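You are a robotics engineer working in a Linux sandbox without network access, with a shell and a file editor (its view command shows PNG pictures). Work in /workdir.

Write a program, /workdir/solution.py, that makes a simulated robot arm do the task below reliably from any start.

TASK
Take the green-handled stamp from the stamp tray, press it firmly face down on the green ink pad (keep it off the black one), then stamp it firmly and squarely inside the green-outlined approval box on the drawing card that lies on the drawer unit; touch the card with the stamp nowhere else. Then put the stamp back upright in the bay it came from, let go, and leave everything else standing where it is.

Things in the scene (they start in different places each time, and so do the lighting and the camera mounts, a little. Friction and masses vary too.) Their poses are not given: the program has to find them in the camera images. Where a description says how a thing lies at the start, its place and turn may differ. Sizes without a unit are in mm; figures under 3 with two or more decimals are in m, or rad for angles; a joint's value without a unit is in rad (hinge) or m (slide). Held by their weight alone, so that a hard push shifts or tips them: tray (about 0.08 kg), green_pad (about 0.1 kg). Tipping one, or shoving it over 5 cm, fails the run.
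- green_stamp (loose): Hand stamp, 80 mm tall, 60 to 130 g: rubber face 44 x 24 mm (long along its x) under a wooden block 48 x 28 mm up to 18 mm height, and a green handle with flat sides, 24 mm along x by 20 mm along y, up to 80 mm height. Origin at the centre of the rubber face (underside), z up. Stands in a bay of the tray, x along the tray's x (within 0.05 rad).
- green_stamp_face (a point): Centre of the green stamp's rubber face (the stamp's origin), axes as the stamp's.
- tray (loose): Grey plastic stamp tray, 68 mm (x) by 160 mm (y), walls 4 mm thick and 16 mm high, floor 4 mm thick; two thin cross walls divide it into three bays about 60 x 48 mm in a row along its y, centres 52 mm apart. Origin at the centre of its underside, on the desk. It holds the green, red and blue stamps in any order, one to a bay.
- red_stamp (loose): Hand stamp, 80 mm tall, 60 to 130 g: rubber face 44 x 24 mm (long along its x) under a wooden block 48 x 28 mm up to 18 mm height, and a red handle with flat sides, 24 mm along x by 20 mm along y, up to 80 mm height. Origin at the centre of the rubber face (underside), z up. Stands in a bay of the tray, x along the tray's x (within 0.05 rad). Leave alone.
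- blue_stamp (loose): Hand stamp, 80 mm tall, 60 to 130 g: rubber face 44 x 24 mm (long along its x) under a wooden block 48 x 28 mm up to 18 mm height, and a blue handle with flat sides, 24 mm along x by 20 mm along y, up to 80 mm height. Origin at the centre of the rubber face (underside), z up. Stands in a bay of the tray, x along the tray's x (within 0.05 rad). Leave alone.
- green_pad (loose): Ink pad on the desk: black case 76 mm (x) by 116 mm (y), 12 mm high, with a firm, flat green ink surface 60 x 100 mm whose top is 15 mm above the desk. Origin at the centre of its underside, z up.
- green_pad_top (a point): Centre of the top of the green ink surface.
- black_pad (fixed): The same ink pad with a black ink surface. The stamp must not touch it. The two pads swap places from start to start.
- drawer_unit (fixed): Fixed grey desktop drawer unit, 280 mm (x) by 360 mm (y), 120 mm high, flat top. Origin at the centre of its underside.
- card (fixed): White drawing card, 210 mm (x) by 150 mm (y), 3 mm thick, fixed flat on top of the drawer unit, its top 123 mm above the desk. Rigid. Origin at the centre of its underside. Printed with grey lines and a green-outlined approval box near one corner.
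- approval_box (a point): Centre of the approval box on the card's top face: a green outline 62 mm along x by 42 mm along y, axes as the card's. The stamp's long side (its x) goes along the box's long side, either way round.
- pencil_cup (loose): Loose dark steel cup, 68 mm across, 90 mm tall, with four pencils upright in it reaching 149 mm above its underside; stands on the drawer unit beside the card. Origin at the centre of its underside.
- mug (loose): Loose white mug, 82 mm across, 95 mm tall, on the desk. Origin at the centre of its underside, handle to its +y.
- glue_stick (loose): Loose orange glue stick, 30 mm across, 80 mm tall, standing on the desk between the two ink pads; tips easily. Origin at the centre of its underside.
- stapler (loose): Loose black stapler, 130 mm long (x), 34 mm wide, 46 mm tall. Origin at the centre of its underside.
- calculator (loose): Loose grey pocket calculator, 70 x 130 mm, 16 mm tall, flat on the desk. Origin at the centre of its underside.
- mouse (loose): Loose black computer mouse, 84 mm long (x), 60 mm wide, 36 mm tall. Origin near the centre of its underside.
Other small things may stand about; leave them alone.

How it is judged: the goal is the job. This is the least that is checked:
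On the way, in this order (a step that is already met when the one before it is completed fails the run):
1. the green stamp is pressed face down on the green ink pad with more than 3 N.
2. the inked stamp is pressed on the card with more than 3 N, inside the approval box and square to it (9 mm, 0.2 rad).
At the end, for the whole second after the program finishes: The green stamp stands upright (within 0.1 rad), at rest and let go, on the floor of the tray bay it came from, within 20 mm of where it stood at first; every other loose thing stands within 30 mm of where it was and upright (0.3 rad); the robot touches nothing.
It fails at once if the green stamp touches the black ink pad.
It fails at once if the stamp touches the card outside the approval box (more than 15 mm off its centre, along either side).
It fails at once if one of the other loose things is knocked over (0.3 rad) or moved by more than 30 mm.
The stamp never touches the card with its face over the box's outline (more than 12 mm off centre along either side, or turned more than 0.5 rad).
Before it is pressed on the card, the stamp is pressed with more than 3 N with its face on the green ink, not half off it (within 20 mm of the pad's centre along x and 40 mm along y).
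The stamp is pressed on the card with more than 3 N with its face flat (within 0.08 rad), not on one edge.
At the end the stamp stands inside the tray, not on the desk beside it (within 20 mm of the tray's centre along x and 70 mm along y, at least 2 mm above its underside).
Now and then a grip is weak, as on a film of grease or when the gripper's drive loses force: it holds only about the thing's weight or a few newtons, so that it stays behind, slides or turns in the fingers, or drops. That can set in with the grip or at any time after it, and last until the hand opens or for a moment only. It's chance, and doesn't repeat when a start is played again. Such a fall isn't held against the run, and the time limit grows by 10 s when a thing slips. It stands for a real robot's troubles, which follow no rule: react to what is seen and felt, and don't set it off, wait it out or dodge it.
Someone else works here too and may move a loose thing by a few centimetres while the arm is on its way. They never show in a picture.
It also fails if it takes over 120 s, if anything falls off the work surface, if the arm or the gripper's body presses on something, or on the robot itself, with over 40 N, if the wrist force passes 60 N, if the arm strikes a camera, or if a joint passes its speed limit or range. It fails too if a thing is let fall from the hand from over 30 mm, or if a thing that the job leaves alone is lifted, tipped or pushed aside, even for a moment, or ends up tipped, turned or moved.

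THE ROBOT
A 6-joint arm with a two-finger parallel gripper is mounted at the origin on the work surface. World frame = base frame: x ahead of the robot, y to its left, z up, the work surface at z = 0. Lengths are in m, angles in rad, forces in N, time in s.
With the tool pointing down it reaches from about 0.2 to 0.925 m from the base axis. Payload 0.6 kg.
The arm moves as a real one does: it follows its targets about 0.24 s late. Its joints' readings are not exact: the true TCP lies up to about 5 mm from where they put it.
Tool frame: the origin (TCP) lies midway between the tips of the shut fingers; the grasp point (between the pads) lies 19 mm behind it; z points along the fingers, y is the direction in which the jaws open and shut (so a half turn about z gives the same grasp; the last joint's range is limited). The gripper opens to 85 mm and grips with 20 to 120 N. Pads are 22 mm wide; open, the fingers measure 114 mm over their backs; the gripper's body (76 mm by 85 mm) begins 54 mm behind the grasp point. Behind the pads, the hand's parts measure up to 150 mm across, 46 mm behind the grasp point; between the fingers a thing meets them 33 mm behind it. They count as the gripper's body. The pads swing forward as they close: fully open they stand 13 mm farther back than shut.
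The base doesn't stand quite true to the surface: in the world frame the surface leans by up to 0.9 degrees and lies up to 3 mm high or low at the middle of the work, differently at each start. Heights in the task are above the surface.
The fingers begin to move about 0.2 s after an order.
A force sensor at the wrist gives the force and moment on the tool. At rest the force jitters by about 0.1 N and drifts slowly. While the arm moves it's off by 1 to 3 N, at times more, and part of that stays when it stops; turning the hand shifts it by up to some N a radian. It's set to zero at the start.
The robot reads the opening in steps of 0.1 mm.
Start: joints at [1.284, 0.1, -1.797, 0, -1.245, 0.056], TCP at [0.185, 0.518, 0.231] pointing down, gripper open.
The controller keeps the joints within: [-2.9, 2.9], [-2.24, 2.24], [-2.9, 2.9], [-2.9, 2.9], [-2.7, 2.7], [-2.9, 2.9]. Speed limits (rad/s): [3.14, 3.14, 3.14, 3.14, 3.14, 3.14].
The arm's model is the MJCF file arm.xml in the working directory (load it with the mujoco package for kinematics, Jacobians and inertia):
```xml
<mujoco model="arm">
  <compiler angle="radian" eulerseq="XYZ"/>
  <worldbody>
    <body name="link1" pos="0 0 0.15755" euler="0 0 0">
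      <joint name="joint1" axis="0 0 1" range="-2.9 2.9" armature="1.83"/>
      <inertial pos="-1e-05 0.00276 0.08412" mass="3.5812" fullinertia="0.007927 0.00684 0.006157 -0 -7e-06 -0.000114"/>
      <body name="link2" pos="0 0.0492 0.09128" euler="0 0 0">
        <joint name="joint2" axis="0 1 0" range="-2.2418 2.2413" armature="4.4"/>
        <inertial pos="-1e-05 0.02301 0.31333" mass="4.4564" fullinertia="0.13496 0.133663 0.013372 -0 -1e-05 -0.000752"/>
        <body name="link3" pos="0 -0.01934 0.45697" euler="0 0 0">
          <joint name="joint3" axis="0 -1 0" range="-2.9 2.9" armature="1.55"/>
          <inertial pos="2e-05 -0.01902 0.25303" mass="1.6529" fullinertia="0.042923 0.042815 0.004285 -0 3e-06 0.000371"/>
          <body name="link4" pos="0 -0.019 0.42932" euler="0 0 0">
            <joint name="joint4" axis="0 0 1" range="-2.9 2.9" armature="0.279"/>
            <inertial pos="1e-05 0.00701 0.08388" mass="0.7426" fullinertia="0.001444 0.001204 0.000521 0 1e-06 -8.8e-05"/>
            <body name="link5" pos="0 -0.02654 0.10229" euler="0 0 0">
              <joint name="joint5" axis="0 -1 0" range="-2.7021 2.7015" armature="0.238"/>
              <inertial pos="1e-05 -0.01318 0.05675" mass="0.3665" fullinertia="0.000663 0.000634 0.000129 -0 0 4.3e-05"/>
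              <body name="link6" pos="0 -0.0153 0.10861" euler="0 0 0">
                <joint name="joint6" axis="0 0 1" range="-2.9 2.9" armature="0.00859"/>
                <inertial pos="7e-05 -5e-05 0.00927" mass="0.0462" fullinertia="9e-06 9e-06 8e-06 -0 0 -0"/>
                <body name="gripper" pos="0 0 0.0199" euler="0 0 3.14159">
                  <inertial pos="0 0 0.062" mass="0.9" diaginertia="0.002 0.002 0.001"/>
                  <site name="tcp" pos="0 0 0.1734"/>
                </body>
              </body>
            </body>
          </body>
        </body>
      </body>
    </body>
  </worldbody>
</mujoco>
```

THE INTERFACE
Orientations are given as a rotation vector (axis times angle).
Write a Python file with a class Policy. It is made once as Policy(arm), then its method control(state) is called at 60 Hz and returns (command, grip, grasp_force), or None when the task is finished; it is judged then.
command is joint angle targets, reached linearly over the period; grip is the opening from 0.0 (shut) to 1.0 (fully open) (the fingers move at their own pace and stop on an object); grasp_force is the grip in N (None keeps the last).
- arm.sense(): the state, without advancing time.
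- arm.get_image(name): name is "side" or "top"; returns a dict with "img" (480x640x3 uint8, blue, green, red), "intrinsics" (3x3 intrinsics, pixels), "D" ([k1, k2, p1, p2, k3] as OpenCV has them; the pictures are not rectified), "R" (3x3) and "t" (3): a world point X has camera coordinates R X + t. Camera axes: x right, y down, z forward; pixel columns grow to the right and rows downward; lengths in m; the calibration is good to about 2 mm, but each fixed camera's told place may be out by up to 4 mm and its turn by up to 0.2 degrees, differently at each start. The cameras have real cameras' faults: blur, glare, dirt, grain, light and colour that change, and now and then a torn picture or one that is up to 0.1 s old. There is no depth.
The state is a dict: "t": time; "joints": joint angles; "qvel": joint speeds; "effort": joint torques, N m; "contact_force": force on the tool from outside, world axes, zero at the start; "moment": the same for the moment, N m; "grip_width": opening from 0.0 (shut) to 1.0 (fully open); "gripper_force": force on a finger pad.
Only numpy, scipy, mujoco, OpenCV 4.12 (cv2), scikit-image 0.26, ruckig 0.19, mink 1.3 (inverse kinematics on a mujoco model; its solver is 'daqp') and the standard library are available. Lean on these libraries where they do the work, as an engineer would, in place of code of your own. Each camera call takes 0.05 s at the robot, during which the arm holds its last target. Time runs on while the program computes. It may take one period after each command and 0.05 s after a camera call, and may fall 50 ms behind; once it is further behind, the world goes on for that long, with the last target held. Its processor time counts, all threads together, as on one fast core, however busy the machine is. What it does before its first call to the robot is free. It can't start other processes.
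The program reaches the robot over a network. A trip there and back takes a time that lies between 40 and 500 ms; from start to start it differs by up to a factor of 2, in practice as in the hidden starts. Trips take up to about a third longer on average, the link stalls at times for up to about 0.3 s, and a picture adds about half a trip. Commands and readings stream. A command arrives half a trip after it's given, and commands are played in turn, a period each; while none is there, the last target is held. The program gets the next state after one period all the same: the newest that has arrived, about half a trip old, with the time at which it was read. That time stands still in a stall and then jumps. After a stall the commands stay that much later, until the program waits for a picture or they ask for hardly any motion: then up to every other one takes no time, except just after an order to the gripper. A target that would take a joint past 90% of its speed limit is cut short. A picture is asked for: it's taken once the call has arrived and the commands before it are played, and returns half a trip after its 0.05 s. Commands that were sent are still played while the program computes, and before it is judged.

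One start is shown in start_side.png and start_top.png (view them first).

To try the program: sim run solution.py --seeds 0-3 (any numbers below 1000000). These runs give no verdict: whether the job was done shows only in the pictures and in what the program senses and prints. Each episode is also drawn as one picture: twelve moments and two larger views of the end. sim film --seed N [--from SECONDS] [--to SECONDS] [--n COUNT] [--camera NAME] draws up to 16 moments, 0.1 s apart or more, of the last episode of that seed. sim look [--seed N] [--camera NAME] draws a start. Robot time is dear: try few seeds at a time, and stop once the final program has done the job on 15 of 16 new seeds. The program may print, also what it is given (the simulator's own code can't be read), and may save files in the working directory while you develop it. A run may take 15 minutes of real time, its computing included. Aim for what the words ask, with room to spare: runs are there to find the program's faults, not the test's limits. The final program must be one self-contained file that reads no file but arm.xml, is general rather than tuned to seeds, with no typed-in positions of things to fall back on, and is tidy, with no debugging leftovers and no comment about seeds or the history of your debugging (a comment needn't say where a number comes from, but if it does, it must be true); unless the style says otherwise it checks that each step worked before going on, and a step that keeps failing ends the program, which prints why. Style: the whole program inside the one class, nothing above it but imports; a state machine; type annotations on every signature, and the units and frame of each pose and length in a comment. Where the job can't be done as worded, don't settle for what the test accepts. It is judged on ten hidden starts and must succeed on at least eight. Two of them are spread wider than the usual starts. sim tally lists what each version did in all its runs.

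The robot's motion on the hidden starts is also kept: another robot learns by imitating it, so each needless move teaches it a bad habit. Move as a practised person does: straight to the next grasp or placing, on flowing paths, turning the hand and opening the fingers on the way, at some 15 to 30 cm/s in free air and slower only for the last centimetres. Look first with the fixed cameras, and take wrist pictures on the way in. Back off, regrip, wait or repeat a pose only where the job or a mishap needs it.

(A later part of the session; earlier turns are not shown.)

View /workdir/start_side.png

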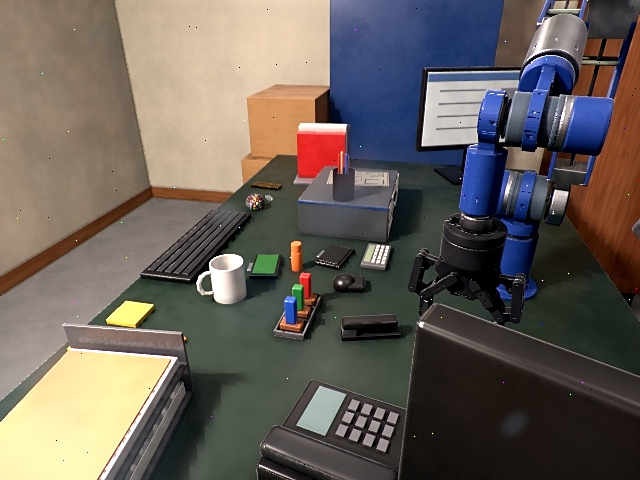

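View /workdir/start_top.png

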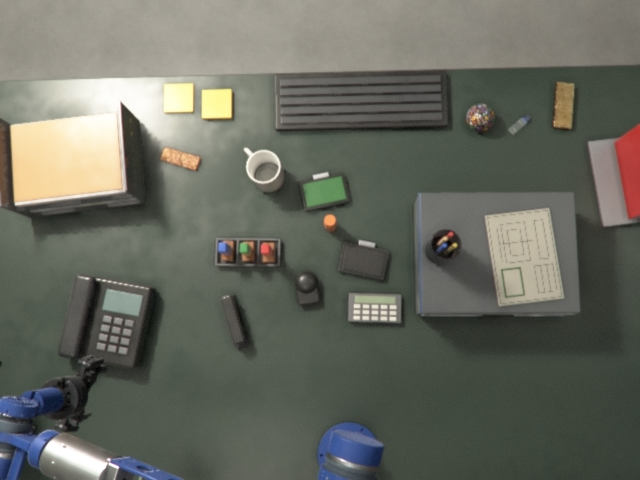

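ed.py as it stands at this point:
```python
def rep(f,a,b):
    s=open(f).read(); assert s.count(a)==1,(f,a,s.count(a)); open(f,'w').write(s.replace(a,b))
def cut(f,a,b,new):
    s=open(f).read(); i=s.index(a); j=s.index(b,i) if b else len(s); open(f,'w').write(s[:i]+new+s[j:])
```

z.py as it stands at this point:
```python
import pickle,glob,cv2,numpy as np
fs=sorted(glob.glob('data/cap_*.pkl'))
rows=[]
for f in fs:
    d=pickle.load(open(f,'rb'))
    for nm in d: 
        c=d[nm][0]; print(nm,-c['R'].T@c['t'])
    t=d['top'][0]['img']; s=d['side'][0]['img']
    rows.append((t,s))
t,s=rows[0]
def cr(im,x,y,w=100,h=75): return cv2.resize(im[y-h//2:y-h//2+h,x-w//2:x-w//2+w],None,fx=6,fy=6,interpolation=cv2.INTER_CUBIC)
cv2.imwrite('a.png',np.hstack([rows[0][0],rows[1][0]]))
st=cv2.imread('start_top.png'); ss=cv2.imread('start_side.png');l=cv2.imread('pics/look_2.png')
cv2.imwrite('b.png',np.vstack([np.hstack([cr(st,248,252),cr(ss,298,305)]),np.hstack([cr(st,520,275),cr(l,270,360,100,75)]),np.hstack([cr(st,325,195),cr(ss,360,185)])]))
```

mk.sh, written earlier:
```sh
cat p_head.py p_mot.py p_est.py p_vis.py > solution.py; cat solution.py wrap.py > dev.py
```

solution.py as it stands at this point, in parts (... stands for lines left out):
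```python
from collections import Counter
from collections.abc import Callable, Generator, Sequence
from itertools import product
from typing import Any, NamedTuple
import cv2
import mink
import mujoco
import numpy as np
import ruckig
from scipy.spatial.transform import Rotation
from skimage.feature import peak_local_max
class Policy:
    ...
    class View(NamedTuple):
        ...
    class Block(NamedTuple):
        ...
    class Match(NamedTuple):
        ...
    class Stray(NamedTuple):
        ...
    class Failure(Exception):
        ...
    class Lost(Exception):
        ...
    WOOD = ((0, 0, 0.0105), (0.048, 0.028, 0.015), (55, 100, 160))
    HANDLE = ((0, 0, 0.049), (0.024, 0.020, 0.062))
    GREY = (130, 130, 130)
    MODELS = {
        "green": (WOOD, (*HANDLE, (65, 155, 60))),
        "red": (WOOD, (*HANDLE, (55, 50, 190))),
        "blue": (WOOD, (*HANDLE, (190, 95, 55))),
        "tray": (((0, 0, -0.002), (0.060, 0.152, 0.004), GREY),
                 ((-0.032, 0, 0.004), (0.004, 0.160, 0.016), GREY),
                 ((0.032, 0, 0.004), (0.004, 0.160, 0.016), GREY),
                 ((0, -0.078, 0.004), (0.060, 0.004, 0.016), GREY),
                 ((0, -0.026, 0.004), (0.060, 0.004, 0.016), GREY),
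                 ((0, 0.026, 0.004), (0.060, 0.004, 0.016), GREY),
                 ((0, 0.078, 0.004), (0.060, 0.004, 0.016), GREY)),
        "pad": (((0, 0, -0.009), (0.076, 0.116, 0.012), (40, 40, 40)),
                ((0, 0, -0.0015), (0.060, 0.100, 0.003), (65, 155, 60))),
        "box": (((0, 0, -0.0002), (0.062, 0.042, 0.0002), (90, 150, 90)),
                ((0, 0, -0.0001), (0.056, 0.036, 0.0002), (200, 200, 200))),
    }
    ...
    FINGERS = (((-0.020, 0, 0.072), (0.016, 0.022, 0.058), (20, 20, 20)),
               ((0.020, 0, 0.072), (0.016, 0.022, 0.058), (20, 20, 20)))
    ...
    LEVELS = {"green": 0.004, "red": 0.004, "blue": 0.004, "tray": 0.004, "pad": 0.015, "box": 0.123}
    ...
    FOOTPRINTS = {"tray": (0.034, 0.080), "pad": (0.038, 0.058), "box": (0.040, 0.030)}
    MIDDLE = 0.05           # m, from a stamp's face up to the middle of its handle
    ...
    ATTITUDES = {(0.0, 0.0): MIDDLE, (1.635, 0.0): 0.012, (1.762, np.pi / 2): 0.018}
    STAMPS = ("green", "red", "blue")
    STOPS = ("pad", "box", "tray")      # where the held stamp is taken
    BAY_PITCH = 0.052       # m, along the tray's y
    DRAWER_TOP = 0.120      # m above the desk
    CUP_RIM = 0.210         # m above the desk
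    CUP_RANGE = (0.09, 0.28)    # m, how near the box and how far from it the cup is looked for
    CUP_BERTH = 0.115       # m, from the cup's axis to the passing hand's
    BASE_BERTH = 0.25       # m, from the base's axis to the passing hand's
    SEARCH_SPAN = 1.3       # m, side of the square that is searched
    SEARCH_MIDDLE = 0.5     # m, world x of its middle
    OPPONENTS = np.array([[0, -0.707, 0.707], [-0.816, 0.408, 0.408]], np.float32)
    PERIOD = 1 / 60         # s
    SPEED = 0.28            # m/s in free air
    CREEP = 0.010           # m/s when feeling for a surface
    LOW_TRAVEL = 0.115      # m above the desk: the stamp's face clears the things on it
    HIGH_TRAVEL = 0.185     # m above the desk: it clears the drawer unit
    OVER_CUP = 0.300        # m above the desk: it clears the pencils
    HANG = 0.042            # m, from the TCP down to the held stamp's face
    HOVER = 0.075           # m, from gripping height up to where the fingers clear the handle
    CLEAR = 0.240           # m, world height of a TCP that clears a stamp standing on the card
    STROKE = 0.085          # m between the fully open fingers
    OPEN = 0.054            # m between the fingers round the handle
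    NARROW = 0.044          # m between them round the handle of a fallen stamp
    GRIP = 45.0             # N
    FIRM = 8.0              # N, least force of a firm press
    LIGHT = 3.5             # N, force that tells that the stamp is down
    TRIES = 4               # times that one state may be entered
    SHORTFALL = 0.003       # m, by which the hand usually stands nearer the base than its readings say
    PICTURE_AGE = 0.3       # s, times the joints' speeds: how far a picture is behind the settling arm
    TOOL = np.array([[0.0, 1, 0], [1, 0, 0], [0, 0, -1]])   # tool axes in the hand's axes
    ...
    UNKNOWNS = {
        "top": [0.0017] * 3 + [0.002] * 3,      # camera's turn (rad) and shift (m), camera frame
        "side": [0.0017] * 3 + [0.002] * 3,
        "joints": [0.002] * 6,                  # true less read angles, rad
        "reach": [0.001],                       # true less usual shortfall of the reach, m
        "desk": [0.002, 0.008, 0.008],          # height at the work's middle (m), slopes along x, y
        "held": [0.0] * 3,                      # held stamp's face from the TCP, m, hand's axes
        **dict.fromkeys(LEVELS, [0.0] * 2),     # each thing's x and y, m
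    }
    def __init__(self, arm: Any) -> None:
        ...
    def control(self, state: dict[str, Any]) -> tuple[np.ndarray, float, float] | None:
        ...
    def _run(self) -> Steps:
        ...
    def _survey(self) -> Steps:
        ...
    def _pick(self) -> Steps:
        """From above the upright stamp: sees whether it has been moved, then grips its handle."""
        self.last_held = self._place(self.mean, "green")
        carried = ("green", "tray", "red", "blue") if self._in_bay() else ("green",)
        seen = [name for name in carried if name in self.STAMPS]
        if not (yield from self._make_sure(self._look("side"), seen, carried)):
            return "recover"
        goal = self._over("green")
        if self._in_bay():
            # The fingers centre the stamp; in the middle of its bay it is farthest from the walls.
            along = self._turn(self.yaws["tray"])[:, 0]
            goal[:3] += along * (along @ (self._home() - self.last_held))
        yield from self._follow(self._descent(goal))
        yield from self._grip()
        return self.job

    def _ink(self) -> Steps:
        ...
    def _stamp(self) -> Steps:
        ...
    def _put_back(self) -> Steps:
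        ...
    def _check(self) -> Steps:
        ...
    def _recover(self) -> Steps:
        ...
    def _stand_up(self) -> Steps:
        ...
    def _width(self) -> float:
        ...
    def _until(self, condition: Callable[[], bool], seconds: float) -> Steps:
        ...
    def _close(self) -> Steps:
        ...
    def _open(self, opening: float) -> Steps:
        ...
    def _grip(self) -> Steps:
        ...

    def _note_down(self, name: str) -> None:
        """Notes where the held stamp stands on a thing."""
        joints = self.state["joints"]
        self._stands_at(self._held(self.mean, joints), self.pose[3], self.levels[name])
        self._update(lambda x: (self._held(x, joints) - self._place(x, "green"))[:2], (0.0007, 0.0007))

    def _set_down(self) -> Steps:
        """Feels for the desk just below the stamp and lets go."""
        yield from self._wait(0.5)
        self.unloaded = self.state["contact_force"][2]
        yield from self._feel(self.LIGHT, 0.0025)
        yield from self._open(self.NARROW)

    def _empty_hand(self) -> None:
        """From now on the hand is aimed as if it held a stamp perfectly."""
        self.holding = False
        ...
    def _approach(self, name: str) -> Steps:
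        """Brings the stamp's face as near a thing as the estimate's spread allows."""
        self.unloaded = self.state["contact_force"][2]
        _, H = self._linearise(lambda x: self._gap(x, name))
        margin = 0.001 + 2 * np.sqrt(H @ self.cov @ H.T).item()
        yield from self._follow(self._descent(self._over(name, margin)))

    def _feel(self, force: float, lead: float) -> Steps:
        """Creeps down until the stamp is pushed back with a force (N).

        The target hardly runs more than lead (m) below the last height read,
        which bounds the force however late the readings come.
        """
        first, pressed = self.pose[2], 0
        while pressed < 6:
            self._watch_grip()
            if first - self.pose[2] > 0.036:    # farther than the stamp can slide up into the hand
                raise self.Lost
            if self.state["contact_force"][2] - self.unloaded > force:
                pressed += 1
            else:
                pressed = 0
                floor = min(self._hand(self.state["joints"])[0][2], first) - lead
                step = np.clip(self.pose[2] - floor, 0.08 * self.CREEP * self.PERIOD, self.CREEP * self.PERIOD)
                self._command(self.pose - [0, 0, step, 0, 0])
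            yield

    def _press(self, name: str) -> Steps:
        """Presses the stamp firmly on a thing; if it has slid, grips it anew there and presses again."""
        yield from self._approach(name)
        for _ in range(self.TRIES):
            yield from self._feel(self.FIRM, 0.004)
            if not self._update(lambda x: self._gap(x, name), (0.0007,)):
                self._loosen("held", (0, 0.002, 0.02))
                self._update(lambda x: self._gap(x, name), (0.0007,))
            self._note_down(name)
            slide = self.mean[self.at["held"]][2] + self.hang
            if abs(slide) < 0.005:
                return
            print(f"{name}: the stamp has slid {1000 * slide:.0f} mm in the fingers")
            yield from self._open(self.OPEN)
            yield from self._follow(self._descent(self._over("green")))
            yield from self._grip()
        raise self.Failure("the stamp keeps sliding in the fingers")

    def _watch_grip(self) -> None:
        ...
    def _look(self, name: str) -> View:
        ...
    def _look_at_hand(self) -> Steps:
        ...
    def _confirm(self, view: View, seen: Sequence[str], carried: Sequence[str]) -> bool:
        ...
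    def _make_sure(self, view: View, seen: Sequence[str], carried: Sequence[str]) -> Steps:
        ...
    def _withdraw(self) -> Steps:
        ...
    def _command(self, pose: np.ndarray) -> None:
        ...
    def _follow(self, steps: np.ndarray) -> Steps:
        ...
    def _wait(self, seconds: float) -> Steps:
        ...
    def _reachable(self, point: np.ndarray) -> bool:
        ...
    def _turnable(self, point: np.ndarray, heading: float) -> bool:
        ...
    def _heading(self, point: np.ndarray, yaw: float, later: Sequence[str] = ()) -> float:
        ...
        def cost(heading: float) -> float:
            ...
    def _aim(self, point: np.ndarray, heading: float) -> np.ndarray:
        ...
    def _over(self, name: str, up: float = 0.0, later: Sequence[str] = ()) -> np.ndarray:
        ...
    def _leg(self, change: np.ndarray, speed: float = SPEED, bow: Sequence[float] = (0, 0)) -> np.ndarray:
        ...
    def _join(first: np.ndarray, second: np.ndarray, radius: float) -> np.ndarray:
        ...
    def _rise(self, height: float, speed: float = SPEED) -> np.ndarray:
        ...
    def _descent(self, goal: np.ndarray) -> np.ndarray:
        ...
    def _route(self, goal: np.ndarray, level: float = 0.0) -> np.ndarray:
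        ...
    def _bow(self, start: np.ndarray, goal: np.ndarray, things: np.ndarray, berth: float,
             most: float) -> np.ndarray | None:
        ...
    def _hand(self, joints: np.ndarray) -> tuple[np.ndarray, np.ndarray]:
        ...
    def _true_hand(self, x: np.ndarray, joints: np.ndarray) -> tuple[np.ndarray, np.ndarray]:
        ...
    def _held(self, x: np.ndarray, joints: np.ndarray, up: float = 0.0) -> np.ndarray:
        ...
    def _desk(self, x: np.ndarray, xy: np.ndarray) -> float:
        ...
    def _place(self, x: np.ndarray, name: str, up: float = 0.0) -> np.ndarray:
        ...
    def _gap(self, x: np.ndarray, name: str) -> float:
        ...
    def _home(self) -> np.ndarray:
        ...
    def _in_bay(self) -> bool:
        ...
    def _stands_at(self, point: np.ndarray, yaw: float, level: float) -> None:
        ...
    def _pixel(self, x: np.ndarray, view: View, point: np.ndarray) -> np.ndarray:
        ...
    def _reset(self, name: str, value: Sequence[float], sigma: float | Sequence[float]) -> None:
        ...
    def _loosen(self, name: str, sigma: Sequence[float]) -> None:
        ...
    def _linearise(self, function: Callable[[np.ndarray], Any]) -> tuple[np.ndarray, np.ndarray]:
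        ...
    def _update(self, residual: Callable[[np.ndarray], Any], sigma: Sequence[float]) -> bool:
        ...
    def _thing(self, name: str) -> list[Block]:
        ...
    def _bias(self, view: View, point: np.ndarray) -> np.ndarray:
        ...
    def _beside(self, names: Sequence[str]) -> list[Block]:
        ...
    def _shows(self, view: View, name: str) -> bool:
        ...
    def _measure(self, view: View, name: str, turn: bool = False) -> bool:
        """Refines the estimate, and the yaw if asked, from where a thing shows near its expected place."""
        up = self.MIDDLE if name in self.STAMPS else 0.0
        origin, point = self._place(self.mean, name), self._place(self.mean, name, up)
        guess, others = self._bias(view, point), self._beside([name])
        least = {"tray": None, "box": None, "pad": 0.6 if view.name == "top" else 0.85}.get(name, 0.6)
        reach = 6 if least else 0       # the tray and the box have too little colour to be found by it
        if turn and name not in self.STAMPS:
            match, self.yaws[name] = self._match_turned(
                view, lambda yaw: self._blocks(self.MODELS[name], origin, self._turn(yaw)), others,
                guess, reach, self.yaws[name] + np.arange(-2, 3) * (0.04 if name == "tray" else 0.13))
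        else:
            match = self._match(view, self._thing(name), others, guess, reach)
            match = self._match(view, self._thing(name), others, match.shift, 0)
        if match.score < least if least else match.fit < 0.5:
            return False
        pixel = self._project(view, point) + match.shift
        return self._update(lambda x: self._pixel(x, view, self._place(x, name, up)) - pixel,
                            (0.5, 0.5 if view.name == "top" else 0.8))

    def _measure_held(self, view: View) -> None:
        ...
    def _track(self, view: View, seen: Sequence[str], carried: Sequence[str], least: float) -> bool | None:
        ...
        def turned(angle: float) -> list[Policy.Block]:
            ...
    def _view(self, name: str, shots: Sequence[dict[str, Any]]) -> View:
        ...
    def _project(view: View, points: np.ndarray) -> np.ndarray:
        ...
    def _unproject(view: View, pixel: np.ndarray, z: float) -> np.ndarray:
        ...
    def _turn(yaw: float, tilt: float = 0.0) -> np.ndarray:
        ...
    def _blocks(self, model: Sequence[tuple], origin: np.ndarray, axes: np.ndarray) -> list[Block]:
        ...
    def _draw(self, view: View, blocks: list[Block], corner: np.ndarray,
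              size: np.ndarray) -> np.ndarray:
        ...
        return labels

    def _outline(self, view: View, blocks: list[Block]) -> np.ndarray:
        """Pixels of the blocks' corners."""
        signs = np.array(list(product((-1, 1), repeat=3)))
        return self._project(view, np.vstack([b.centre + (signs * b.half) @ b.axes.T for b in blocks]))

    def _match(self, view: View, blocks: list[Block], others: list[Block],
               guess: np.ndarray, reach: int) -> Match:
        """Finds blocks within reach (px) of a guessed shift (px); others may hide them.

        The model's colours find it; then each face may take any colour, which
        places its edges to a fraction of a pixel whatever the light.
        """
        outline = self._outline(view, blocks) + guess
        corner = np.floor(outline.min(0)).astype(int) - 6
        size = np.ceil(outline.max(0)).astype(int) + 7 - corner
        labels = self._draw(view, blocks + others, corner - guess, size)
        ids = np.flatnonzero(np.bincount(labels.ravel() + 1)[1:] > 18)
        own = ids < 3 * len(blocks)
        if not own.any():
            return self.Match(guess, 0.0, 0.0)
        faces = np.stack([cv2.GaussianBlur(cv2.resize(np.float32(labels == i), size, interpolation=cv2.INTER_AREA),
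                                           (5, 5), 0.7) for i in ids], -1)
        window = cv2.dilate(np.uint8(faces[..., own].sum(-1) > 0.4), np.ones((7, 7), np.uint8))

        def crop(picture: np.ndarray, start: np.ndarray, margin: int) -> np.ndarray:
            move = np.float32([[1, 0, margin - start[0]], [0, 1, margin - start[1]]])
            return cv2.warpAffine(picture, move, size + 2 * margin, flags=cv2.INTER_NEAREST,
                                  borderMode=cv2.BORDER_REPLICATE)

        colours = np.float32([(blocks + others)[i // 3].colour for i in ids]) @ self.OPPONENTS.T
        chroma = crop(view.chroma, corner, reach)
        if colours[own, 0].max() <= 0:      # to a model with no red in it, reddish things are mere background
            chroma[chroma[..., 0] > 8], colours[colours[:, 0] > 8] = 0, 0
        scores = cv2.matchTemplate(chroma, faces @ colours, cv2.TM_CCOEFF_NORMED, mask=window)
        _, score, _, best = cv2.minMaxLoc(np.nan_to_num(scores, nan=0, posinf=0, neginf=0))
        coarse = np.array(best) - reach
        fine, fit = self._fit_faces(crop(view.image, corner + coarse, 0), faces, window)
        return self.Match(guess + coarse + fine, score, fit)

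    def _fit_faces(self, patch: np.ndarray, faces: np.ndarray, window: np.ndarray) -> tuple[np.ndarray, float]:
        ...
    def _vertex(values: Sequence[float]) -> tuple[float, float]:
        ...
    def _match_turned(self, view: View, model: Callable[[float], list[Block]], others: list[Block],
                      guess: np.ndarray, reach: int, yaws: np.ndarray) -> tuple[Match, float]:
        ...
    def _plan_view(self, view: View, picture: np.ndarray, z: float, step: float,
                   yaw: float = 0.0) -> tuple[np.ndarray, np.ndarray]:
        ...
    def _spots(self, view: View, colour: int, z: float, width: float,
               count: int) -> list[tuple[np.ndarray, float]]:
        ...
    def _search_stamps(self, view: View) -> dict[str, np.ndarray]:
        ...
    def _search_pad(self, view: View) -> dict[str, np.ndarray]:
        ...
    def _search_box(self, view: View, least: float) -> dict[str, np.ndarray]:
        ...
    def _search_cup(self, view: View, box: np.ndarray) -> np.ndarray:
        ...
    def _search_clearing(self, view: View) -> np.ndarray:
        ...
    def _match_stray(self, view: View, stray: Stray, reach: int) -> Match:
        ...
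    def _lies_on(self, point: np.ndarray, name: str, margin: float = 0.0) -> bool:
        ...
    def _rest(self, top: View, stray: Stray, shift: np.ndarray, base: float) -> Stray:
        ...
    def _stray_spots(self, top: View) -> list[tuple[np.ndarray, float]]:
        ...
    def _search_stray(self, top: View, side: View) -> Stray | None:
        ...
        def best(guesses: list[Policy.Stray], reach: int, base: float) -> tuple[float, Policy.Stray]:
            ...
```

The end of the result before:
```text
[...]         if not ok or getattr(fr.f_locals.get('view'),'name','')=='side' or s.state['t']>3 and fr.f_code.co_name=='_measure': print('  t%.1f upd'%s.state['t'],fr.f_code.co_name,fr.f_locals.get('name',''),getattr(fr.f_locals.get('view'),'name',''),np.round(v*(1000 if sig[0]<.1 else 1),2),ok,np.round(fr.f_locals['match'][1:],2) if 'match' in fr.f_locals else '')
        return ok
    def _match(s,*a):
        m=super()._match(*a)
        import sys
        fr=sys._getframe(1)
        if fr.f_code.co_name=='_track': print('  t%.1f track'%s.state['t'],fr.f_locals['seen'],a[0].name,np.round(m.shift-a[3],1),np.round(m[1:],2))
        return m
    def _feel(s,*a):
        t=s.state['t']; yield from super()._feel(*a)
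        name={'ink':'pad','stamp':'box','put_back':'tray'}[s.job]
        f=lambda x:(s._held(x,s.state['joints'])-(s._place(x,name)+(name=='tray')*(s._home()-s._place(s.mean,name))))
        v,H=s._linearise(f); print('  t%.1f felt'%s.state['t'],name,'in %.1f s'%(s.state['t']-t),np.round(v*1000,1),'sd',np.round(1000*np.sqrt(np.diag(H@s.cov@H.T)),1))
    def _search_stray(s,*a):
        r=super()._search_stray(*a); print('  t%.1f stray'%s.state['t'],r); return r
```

```bash
cd /workdir && sed -n 300,425p solution.py
```

```bash
cd /workdir && grep -n "def _match(" solution.py; sed -n '/chroma = crop(view.chroma/,/first search/p' solution.py; sim tally
```

```text
        yield from self._feel(self.LIGHT, 0.0025)
        if self._gap(self.mean, "tray") > 0.0055:
            print("put_back: the stamp has come down on a wall of the tray")
            return "put_back"
        self._note_down("tray")
        yield from self._open(self.OPEN)
        yield from self._follow(self._rise(self.HOVER))
        return "check"

    def _check(self) -> Steps:
        """Sees that the stamp stands in its bay."""
        yield from self._wait(0.1)
        stands = self._confirm(self._look("side"), ["green"], ["green"])
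        return "done" if stands and self._in_bay() else "recover"

    def _recover(self) -> Steps:
        """Finds the stamp after a mishap: where it last stood, elsewhere, or with the arm out of the way."""
        self._empty_hand()
        self.opening = self.OPEN
        level = self.LOW_TRAVEL + self.HANG if self.job == "ink" and self._in_bay() else self.CLEAR
        yield from self._follow(self._leg(np.array([0, 0, max(level - self.pose[2], 0), 0, -self.pose[4]])))
        side = self._look("side")
        if not self._shows(side, "green"):
            level = self.CLEAR
            self.stray = self._search_stray(top := self._look("top"), side)
            if self.stray is None:
                yield from self._withdraw()
                self.stray = self._search_stray(top := self._look("top"), side := self._look("side"))
            if self.stray is None:
                print("recover: the stamp is not to be seen")
                return "recover"
            if not self._reachable(self.stray.middle):
                raise self.Failure("the stamp has fallen out of reach")
            if self.stray.lean:
                return "stand_up"
            self._stands_at(self.stray.middle, self.stray.yaw, self.stray.level)
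            for view in (top, side):
                self._measure(view, "green")
        if self.job == "put_back" and self._in_bay():
            return "done"
        yield from self._follow(self._route(self._over("green", self.HOVER, self.STOPS), level))
        return "pick"

    def _stand_up(self) -> Steps:
        """Lays the fallen stamp in a clearing, takes it with the hand aslant and tips it upright there."""
        stray, clearing = self.stray, self._search_clearing(self.overview)
        height, tips = self.ATTITUDES[stray.lean, stray.spin], np.array([0, 0, 0.006])
        self.opening = self.NARROW
        above = self._aim(stray.middle + [0, 0, 0.02], self._heading(stray.middle, stray.yaw))
        yield from self._follow(self._route(above, self.CLEAR))
        yield from self._follow(self._rise(-0.02 - tips[2], 0.03))
        yield from self._close()

        side = np.sign(np.cos(self.pose[3] - stray.yaw))
        heading = self._heading(clearing, np.arctan2(clearing[1], clearing[0]))
        along = -side * self._turn(heading)[:, 1]       # from the face to the handle's end
        lying = clearing - 0.05 * along + [0, 0, height + 0.008] - tips
        yield from self._follow(self._route(self._aim(lying, heading), self.CLEAR))
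        yield from self._set_down()
        slant = side * stray.lean / 2
        yield from self._follow(self._leg(np.array([*tips, 0, slant]), 0.15))
        yield from self._close()

        across = self._leg(np.array([*(0.09 * along), 0, -2 * slant]), 0.15)
        steps = self._join(self._join(self._rise(0.09), across, 0.01),
                           self._rise(self.MIDDLE - height + 0.008 - 0.09, 0.1), 0.01)
        yield from self._follow(steps)
        yield from self._set_down()
        self._stands_at(clearing + 0.04 * along, heading + stray.spin, 0.0)
        self.opening = self.OPEN
        away = self._leg(np.array([*(0.06 * self._turn(*self.pose[3:])[:, 2]), 0, 0]), 0.15)
        goal = self._over("green", self.HOVER, self.STOPS)
        yield from self._follow(self._join(away, self._leg(goal - self.pose - away.sum(0), 0.15), 0.005))
        return "pick"

    # ------------------------------------------------------------------ handling

    def _width(self) -> float:
        """The opening (m) as read."""
        return self.state["grip_width"] * self.STROKE

    def _until(self, condition: Callable[[], bool], seconds: float) -> Steps:
        """Holds the targets until a condition is met or a time (s) is up; returns whether it was met."""
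        for _ in range(round(seconds / self.PERIOD)):
            yield
            if condition():
                return True
        return False

    def _close(self) -> Steps:
        """Closes the fingers on the handle, and again if they come to rest with little force."""
        yield from self._wait(0.1)
        for _ in range(self.TRIES):
            opening, self.opening = self.opening, 0.0
            firm = yield from self._until(lambda: self.state["gripper_force"] > 0.6 * self.GRIP, 1.5)
            if not 0.017 < self._width() < 0.028:
                raise self.Lost
            if firm:
                self.holding, self.slack = True, 0
                return
            print("the grip is weak")
            yield from self._open(opening)
        raise self.Failure("the grip stays weak")

    def _open(self, opening: float) -> Steps:
        """Takes the load off the stamp and opens the fingers (m)."""
        self._empty_hand()
        self.opening = opening
        yield from self._follow(self._rise(self._hand(self.state["joints"])[0][2] - self.pose[2]))
        if not (yield from self._until(lambda: self._width() > 0.030, 2.0)):
            raise self.Failure("the fingers do not open")

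    def _grip(self) -> Steps:
        """Grips the standing stamp and notes how it sits in the fingers."""
        yield from self._close()
        joints = self.state["joints"]
        across = self._hand(joints)[1][:, 1:]
        self._reset("held", (0, 0, -self.HANG), (0.0004, 0.02, 0.02))
        self._update(lambda x: (self._held(x, joints) - self._place(x, "green")) @ across, (0.0007, 0.0005))
        self.hang = -self.mean[self.at["held"]][2]

    def _note_down(self, name: str) -> None:
        """Notes where the held stamp stands on a thing."""
        joints = self.state["joints"]
        self._stands_at(self._held(self.mean, joints), self.pose[3], self.levels[name])
        self._update(lambda x: (self._held(x, joints) - self._place(x, "green"))[:2], (0.0007, 0.0007))
```

```text
891:    def _match(self, view: View, blocks: list[Block], others: list[Block],
        chroma = crop(view.chroma, corner, reach)
        if colours[own, 0].max() <= 0:      # to a model with no red in it, reddish things are mere background
            chroma[chroma[..., 0] > 8], colours[colours[:, 0] > 8] = 0, 0
        scores = cv2.matchTemplate(chroma, faces @ colours, cv2.TM_CCOEFF_NORMED, mask=window)
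        _, score, _, best = cv2.minMaxLoc(np.nan_to_num(scores, nan=0, posinf=0, neginf=0))
        coarse = np.array(best) - reach
        fine, fit = self._fit_faces(crop(view.image, corner + coarse, 0), faces, window)
        return self.Match(guess + coarse + fine, score, fit)

    def _fit_faces(self, patch: np.ndarray, faces: np.ndarray, window: np.ndarray) -> tuple[np.ndarray, float]:
        """The shift (px, up to 2) at which plain faces before a smooth background best explain a patch."""
        rows, cols = np.nonzero(window[2:-2, 2:-2])
        seen = patch[rows + 2, cols + 2]
        seen = seen - 0.6 * seen.mean(1, keepdims=True)     # colour counts more than shading
        seen -= seen.mean(0)
        x, y = ((v - v.mean()) / (v.std() + 1) for v in (cols, rows))
        smooth = np.float32([x ** 0, x, y, x * y, x * x, y * y]).T
        shifted = np.stack([faces[rows + 4 - dv, cols + 4 - du] for dv, du in np.ndindex(5, 5)])
        basis = np.concatenate([shifted, (1 - shifted.sum(2, keepdims=True)) * smooth], 2)
        moments = basis.mT @ seen
        colours = np.linalg.solve(basis.mT @ basis + 0.01 * np.eye(basis.shape[2]), moments)
        fits = (colours * moments).sum((1, 2)).reshape(5, 5) / ((seen ** 2).sum() + 1e-6)
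        row, col = np.add(np.unravel_index(fits[1:-1, 1:-1].argmax(), (3, 3)), 1)
        du, gain_u = self._vertex(fits[row, col - 1:col + 2])
        dv, gain_v = self._vertex(fits[row - 1:row + 2, col])
        return np.array([col - 2 + du, row - 2 + dv]), float(fits[row, col] + gain_u + gain_v)

    @staticmethod
    def _vertex(values: Sequence[float]) -> tuple[float, float]:
        """Offset (steps) and rise of the parabola's peak through three values."""
        slope, bend = (values[2] - values[0]) / 2, values[0] - 2 * values[1] + values[2]
        offset = float(np.clip(-slope / bend, -1, 1)) if bend < 0 else 0.0
        return offset, slope * offset + bend * offset ** 2 / 2

    def _match_turned(self, view: View, model: Callable[[float], list[Block]], others: list[Block],
                      guess: np.ndarray, reach: int, yaws: np.ndarray) -> tuple[Match, float]:
        """Like _match, over evenly spaced yaws (rad); also returns the best yaw."""
        tries = [self._match(view, model(yaw), others, guess, reach) for yaw in yaws]
        merits = [m.score + m.fit for m in tries]
        best = int(np.argmax(merits))
        yaw = yaws[best]
        if 0 < best < len(yaws) - 1:
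            yaw += (yaws[1] - yaws[0]) * self._vertex(merits[best - 1:best + 2])[0]
        return self._match(view, model(yaw), others, tries[best].shift, 1), float(yaw)

    # -------------------------------------------------------------- first search
versions 1-1: 2 runs
version 2, dev.py: 2 runs, on seeds 0-1; peak wrist force 20 N, highest fall 0 mm, largest shift of a thing to be left alone 3 mm
version 3, dev.py: 6 runs, on seeds 2-7; peak wrist force 21 N, highest fall 0 mm, largest shift of a thing to be left alone 7 mm
version 4, exp.py: 2 runs, on seeds 2,5; peak wrist force 6 N, highest fall 0 mm, largest shift of a thing to be left alone 19 mm
version 5, dinj.py: 1 runs, on seeds 8; peak wrist force 18 N, highest fall 0 mm, largest shift of a thing to be left alone 2 mm
version 6, dinj.py: 1 runs, on seeds 9; peak wrist force 24 N, highest fall 125 mm, largest shift of a thing to be left alone 411 mm
version 7, dinj.py: 1 runs, on seeds 10; peak wrist force 20 N, highest fall 0 mm, largest shift of a thing to be left alone 317 mm
version 8, dinj.py: 1 runs, on seeds 9; peak wrist force 24 N, highest fall 113 mm, largest shift of a thing to be left alone 45 mm
version 9, dinj.py: 1 runs, on seeds 10; peak wrist force 18 N, highest fall 92 mm, largest shift of a thing to be left alone 2 mm
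version 10, dinj.py: 1 runs, on seeds 11; peak wrist force 25 N, highest fall 487 mm, largest shift of a thing to be left alone 1094 mm
version 11, dinj.py: 1 runs, on seeds 12; peak wrist force 46 N, highest fall 125 mm, largest shift of a thing to be left alone 494 mm
version 12, dacc.py: 8 runs, on seeds 11-18; peak wrist force 0 N, highest fall 0 mm, largest shift of a thing to be left alone 0 mm
version 13, dacc.py: 8 runs, on seeds 11-18; peak wrist force 26 N, highest fall 0 mm, largest shift of a thing to be left alone 710 mm
The program as it stands hasn't run.
```

```bash
cd /workdir && sed -n 262,300p solution.py; cat > z.py <<'E'
from ed import *
rep('p_head.py','''            goal[:3] += along * (along @ (self._home() - self.last_held))''','''            goal[:3] += along * (along @ (self._home() - self._place(self.mean, "green")))''')
rep('p_est.py','''        if match.score < least if least else match.fit < 0.5:
            return False''','''        if not (match.score > least if least else match.fit > 0.5):
            return False''')
E
python3 z.py; sh mk.sh; grep -n "last_held" solution.py
```

```text
        return self.job

    def _ink(self) -> Steps:
        """Presses the stamp on the green pad, having looked whether the pad is still there."""
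        level = (self.LOW_TRAVEL if self._in_bay() else self.HIGH_TRAVEL) - self.levels["pad"]
        seen = False
        if self.pad_shows:
            yield from self._follow(self._route(self._over("pad", level)))
            side = yield from self._look_at_hand()
            seen = self._track(side, ["pad"], ["pad"], 0.65) is not None
        if not seen:
            # The arm hides the pad from the top camera unless it stops short of it.
            yield from self._follow(self._route(self._over("pad", level) + [-0.02, 0.115, 0, 0, 0]))
            if not (yield from self._make_sure(self._look("top"), ["pad"], ["pad"])):
                print("ink: the green pad is not to be seen")
                return "ink"
        yield from self._press("pad")
        self.job = "stamp"
        return self.job

    def _stamp(self) -> Steps:
        """Presses the stamp in the approval box."""
        yield from self._follow(self._route(self._over("box", self.HIGH_TRAVEL - self.levels["box"])))
        yield from self._look_at_hand()
        yield from self._press("box")
        self.job = "put_back"
        return self.job

    def _put_back(self) -> Steps:
        """Stands the stamp on the floor of its bay and lets go."""
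        yield from self._follow(self._route(self._over("tray", self.HIGH_TRAVEL - self.levels["tray"])))
        side = yield from self._look_at_hand()
        if not (yield from self._make_sure(side, ["red", "blue"], ["tray", "red", "blue"])):
            print("put_back: the tray is not to be seen")
            return "put_back"
        self._loosen("tray", (0.002, 0.001))        # taking the stamp out may have nudged it
        self._measure(side, "tray", turn=True)
        yield from self._approach("tray")
        yield from self._feel(self.LIGHT, 0.0025)
170:        self.last_held = np.zeros(3)        # m, where the stamp was last known to be
250:        self.last_held = self._place(self.mean, "green")
490:            self.last_held = self._held(self.mean, self.state["joints"])
1111:                 if not self._lies_on(point, "pad", 0.008) and np.linalg.norm(point - self.last_held) < 0.5]
```

```bash
cd /workdir && . ./fn.sh; mkinj "('stamp',1.0,0.032,0.3)" 9; sim tally | tail -2
```

```bash
cd /workdir && cat > inj2.py <<'E'
_W=Policy
class Policy(_W):
    """fault injection: the fingers let the handle slide during the first press on the card"""
    loose=False; used=False
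    def _feel(s,*a):
        if s.job=='stamp' and not s.used: s.loose=s.used=True; s.z0=s.pose[2]
        yield from super()._feel(*a)
    def control(s,st):
        if s.used and s.z0-s.pose[2]<0.0185 and s.loose: st=dict(st,gripper_force=max(st['gripper_force'],2.))
        r=super().control(st)
        if r is None: return r
        if s.loose and s.z0-s.pose[2]>0.0185: s.loose=False
        if s.loose and 0.002<s.z0-s.pose[2]<0.014: return r[0],.027/.085,20.
        return r
E
cat dev.py inj2.py > dinj2.py; sim run dinj2.py --seeds 19 | grep -v -e 'upd _measure [a-z]* side.*True'; sim tally | tail -2
```

```text
seed 9: ran (59.52 s, 2.14 s of it while the program computed)
  peaks (forces smoothed over 0.04 s; joint_speed as a share of its limit): {'wrist_N': 24.11, 'joint_speed': 0.4}; upsets: ['green_pad was moved 22 mm at 8.4 s']
  printed:
      t4.7 track ['green', 'red', 'blue'] side [0.1 0.3] [0.95 0.89]
      t9.2 upd _measure_held  side [1.33 0.11] True [0.95 0.86]
      t9.2 track ['pad'] side [ 7.4 -0.9] [0.98 0.88]
    pad: moved by 21 mm, 0.01 rad
      t11.8 felt pad in 1.3 s [0.4 0.  0.9] sd [2.6 3.4 1.7]
    stamp: the stamp is not in the hand
      t15.7 stray Stray(middle=array([0.53872828, 0.11370297, 0.00934037]), yaw=np.float64(1.0471975511965976), lean=1.635, spin=0.0, level=0.0)
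      t27.1 felt box in 2.0 s [ -32.2  406.9 -159.9] sd [2.1 2.8 2.5]
      t36.8 felt box in 2.8 s [ -51.8  288.5 -104.3] sd [2.  2.9 2.4]
      t40.0 track ['green'] side [-0.9  0.6] [0.96 0.89]
      t45.4 upd _measure_held  side [ 2.55 -0.04] True [0.88 0.92]
      t47.7 felt box in 1.6 s [ 0.3 -0.3 -1.2] sd [2.2 3.7 1.4]
      t52.4 upd _measure_held  side [-0.35 -0.61] True [0.95 0.86]
      t52.4 track ['red', 'blue'] side [ 0.2 -0.1] [0.97 0.89]
      t55.9 felt tray in 2.1 s [ 0.3  0.2 -2.1] sd [1.5 2.8 1.4]
      t58.0 track ['green'] side [-0.4  1.1] [0.93 0.86]
    Done: inked, stamped and put back.
    data/run_1799216432748929069.pkl
seed 9 drawn, picture: /workdir/pics/film_36_9.png
version 14, dinj.py: 1 runs, on seeds 9; peak wrist force 24 N, highest fall 114 mm, largest shift of a thing to be left alone 7 mm
The program as it stands hasn't run.
```

```text
seed 19: stopped at 27.79 s: the force at the wrist passed 60 N (27.79 s, 2.16 s of it while the program computed)
  peaks (forces smoothed over 0.04 s; joint_speed as a share of its limit): {'wrist_N': 60.39, 'joint_speed': 0.36}
  printed:
      t4.3 track ['green', 'red', 'blue'] side [-0.  -0.2] [0.87 0.7 ]
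      t8.2 upd _measure_held  side [0.88 0.26] True [0.82 0.77]
      t8.2 track ['pad'] side [-0.  -0.1] [0.92 0.82]
      t10.2 felt pad in 1.2 s [ 0.9  0.  -0.2] sd [1.7 1.7 1.3]
      t13.6 upd _measure_held  side [ 2.6  -0.22] True [0.58 0.77]
      t16.8 felt box in 2.4 s [ 0.2 -0.3 -8.4] sd [2.2 2.4 2.2]
      t20.6 upd _measure_held  side [-1.14 -2.26] True [0.78 0.76]
      t20.6 track ['red', 'blue'] side [-0.2 -0.1] [0.9  0.72]
    put_back: the stamp is not in the hand
      t23.7 stray Stray(middle=array([0.68937229, 0.23304999, 0.02311919]), yaw=np.float64(1.9543951023931954), lean=1.762, spin=1.5707963267948966, level=0.0)
seed 19 drawn, picture: /workdir/pics/film_37_19.png
1 run
version 15, dinj2.py: 1 runs, on seeds 19; peak wrist force 60 N, highest fall 85 mm, largest shift of a thing to be left alone 148 mm
The program as it stands hasn't run.
```

View /workdir/pics/film_37_19.png

```bash
cd /workdir && sim film --seed 19 --from 14.5 --to 23.5 --n 16 --camera side; ls -t data | head -3
```

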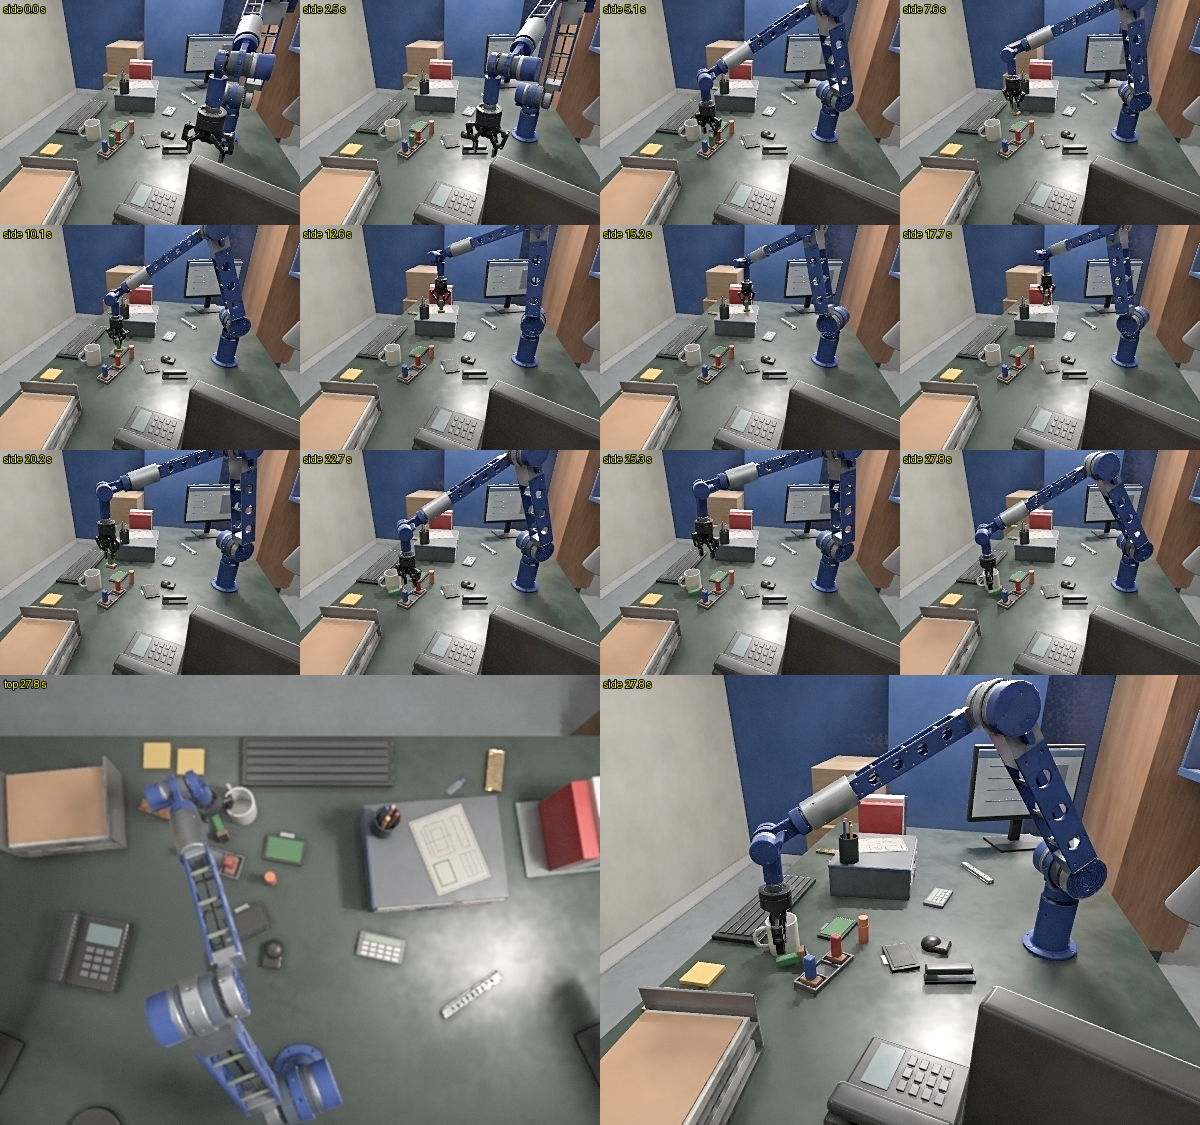

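```text
picture: /workdir/pics/part_0_19.png
run_1799216432748929069.pkl
run_1799216179575447396.pkl
run_1799216178148043875.pkl
```

```bash
cd /workdir && cat > z.py <<'E'
from ed import *
rep('p_head.py','''        above = self._aim(stray.middle + [0, 0, 0.02], self._heading(stray.middle, stray.yaw))
        yield from self._follow(self._route(above, self.CLEAR))
        yield from self._follow(self._rise(-0.02 - tips[2], 0.03))
''','''        above = self._aim(stray.middle + [0, 0, 0.09], self._heading(stray.middle, stray.yaw))
        yield from self._follow(self._route(above, self.CLEAR))
        yield from self._tare()
        if (yield from self._creep(self.FIRM, 0.004, 0.09 + tips[2])):
            yield from self._follow(self._rise(0.05))
            raise self.Failure("something is in the way of the fallen stamp")
''')
import re
for f in ('p_head.py','p_mot.py'):
    s=open(f).read()
    if 'def _set_down' in s:
        rep(f,'''    def _set_down(self) -> Steps:
        """Feels for the desk just below the stamp and lets go."""
        yield from self._wait(0.5)
        self.unloaded = self.state["contact_force"][2]
''','''    def _tare(self) -> Steps:
        """Lets the arm settle and notes the force reading."""
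        yield from self._wait(0.5)
        self.unloaded = self.state["contact_force"][2]

    def _set_down(self) -> Steps:
        """Feels for the desk just below the stamp and lets go."""
        yield from self._tare()
''')
        rep(f,'''    def _feel(self, force: float, lead: float) -> Steps:
        """Creeps down until the stamp is pushed back with a force (N).
''','''    def _creep(self, force: float, lead: float, depth: float) -> Steps:
        """Creeps down by up to a depth (m); returns whether it is pushed back with a force (N).
''')
        rep(f,'''            if first - self.pose[2] > 0.036:    # farther than the stamp can slide up into the hand
                raise self.Lost
''','''            if first - self.pose[2] > depth:
                return False
''')
        rep(f,'''                self._command(self.pose - [0, 0, step, 0, 0])
            yield
''','''                self._command(self.pose - [0, 0, step, 0, 0])
            yield
        return True

    def _feel(self, force: float, lead: float) -> Steps:
        """Creeps onto the surface under the stamp; it is lost if that is farther than it can slide up."""
        if not (yield from self._creep(force, lead, 0.036)):
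            raise self.Lost
''')
        rep(f,'''            if abs(slide) < 0.005:
                return
            print(f"{name}: the stamp has slid {1000 * slide:.0f} mm in the fingers")
''','''            if abs(slide) < 0.005 and self._firm():
                return
            print(f"{name}: the grip has given way; the stamp has slid {1000 * slide:.0f} mm")
''')
        rep(f,'''self._until(lambda: self.state["gripper_force"] > 0.6 * self.GRIP, 1.5)''','''self._until(self._firm, 1.5)''')
        rep(f,'''    def _until(self''','''    def _firm(self) -> bool:
        """Whether the fingers press about as hard as they were told to."""
        return bool(self.state["gripper_force"] > 0.6 * self.GRIP)

    def _until(self''')
        rep(f,"if it has slid, grips","if the grip gives way, grips")
E
python3 z.py; sh mk.sh; awk 'length>118' solution.py
python3 - <<'E'
import pickle,glob,numpy as np
for f in sorted(glob.glob('/workdir/data/run_*.pkl'))[-12:]:
    log,_=pickle.load(open(f,'rb'))
    g=np.array([l[0]['gripper_force'] for l in log]); c=np.array([l[1][1] for l in log]); fz=np.array([l[0]['contact_force'][2] for l in log])
    m=(c==0)&(fz>6)
    if m.any(): print(f[-12:], g[m].min().round(1), np.median(g[m]).round(1), g[m].max().round(1))
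E
cat > inj2.py <<'E'
_W=Policy
class Policy(_W):
    """fault injection: the fingers let the handle slide during the first press on the card"""
    loose=False; used=False
    def _feel(s,*a):
        if s.job=='stamp' and not s.used: s.loose=s.used=True; s.z0=s.pose[2]
        yield from super()._feel(*a)
        s.loose=False
    def control(s,st):
        if s.loose: st=dict(st,gripper_force=max(st['gripper_force'],2.))
        r=super().control(st)
        if r is None: return r
        if s.loose and 0.004<s.z0-s.pose[2]<0.018: return r[0],.027/.085,20.
        return r
E
```

```text
93832034.pkl 45.5 46.6 47.7
35170829.pkl 46.9 47.9 48.1
42424705.pkl 3.1 48.2 49.1
70391209.pkl 46.5 47.1 49.3
69747020.pkl 46.9 47.6 47.8
87938373.pkl 44.9 45.4 45.9
89273534.pkl 45.0 45.4 46.2
06909596.pkl 31.1 44.9 45.7
96510824.pkl 46.3 47.0 47.2
48043875.pkl 45.1 46.0 46.5
75447396.pkl 31.2 45.1 45.3
48929069.pkl 28.1 46.6 48.5
```

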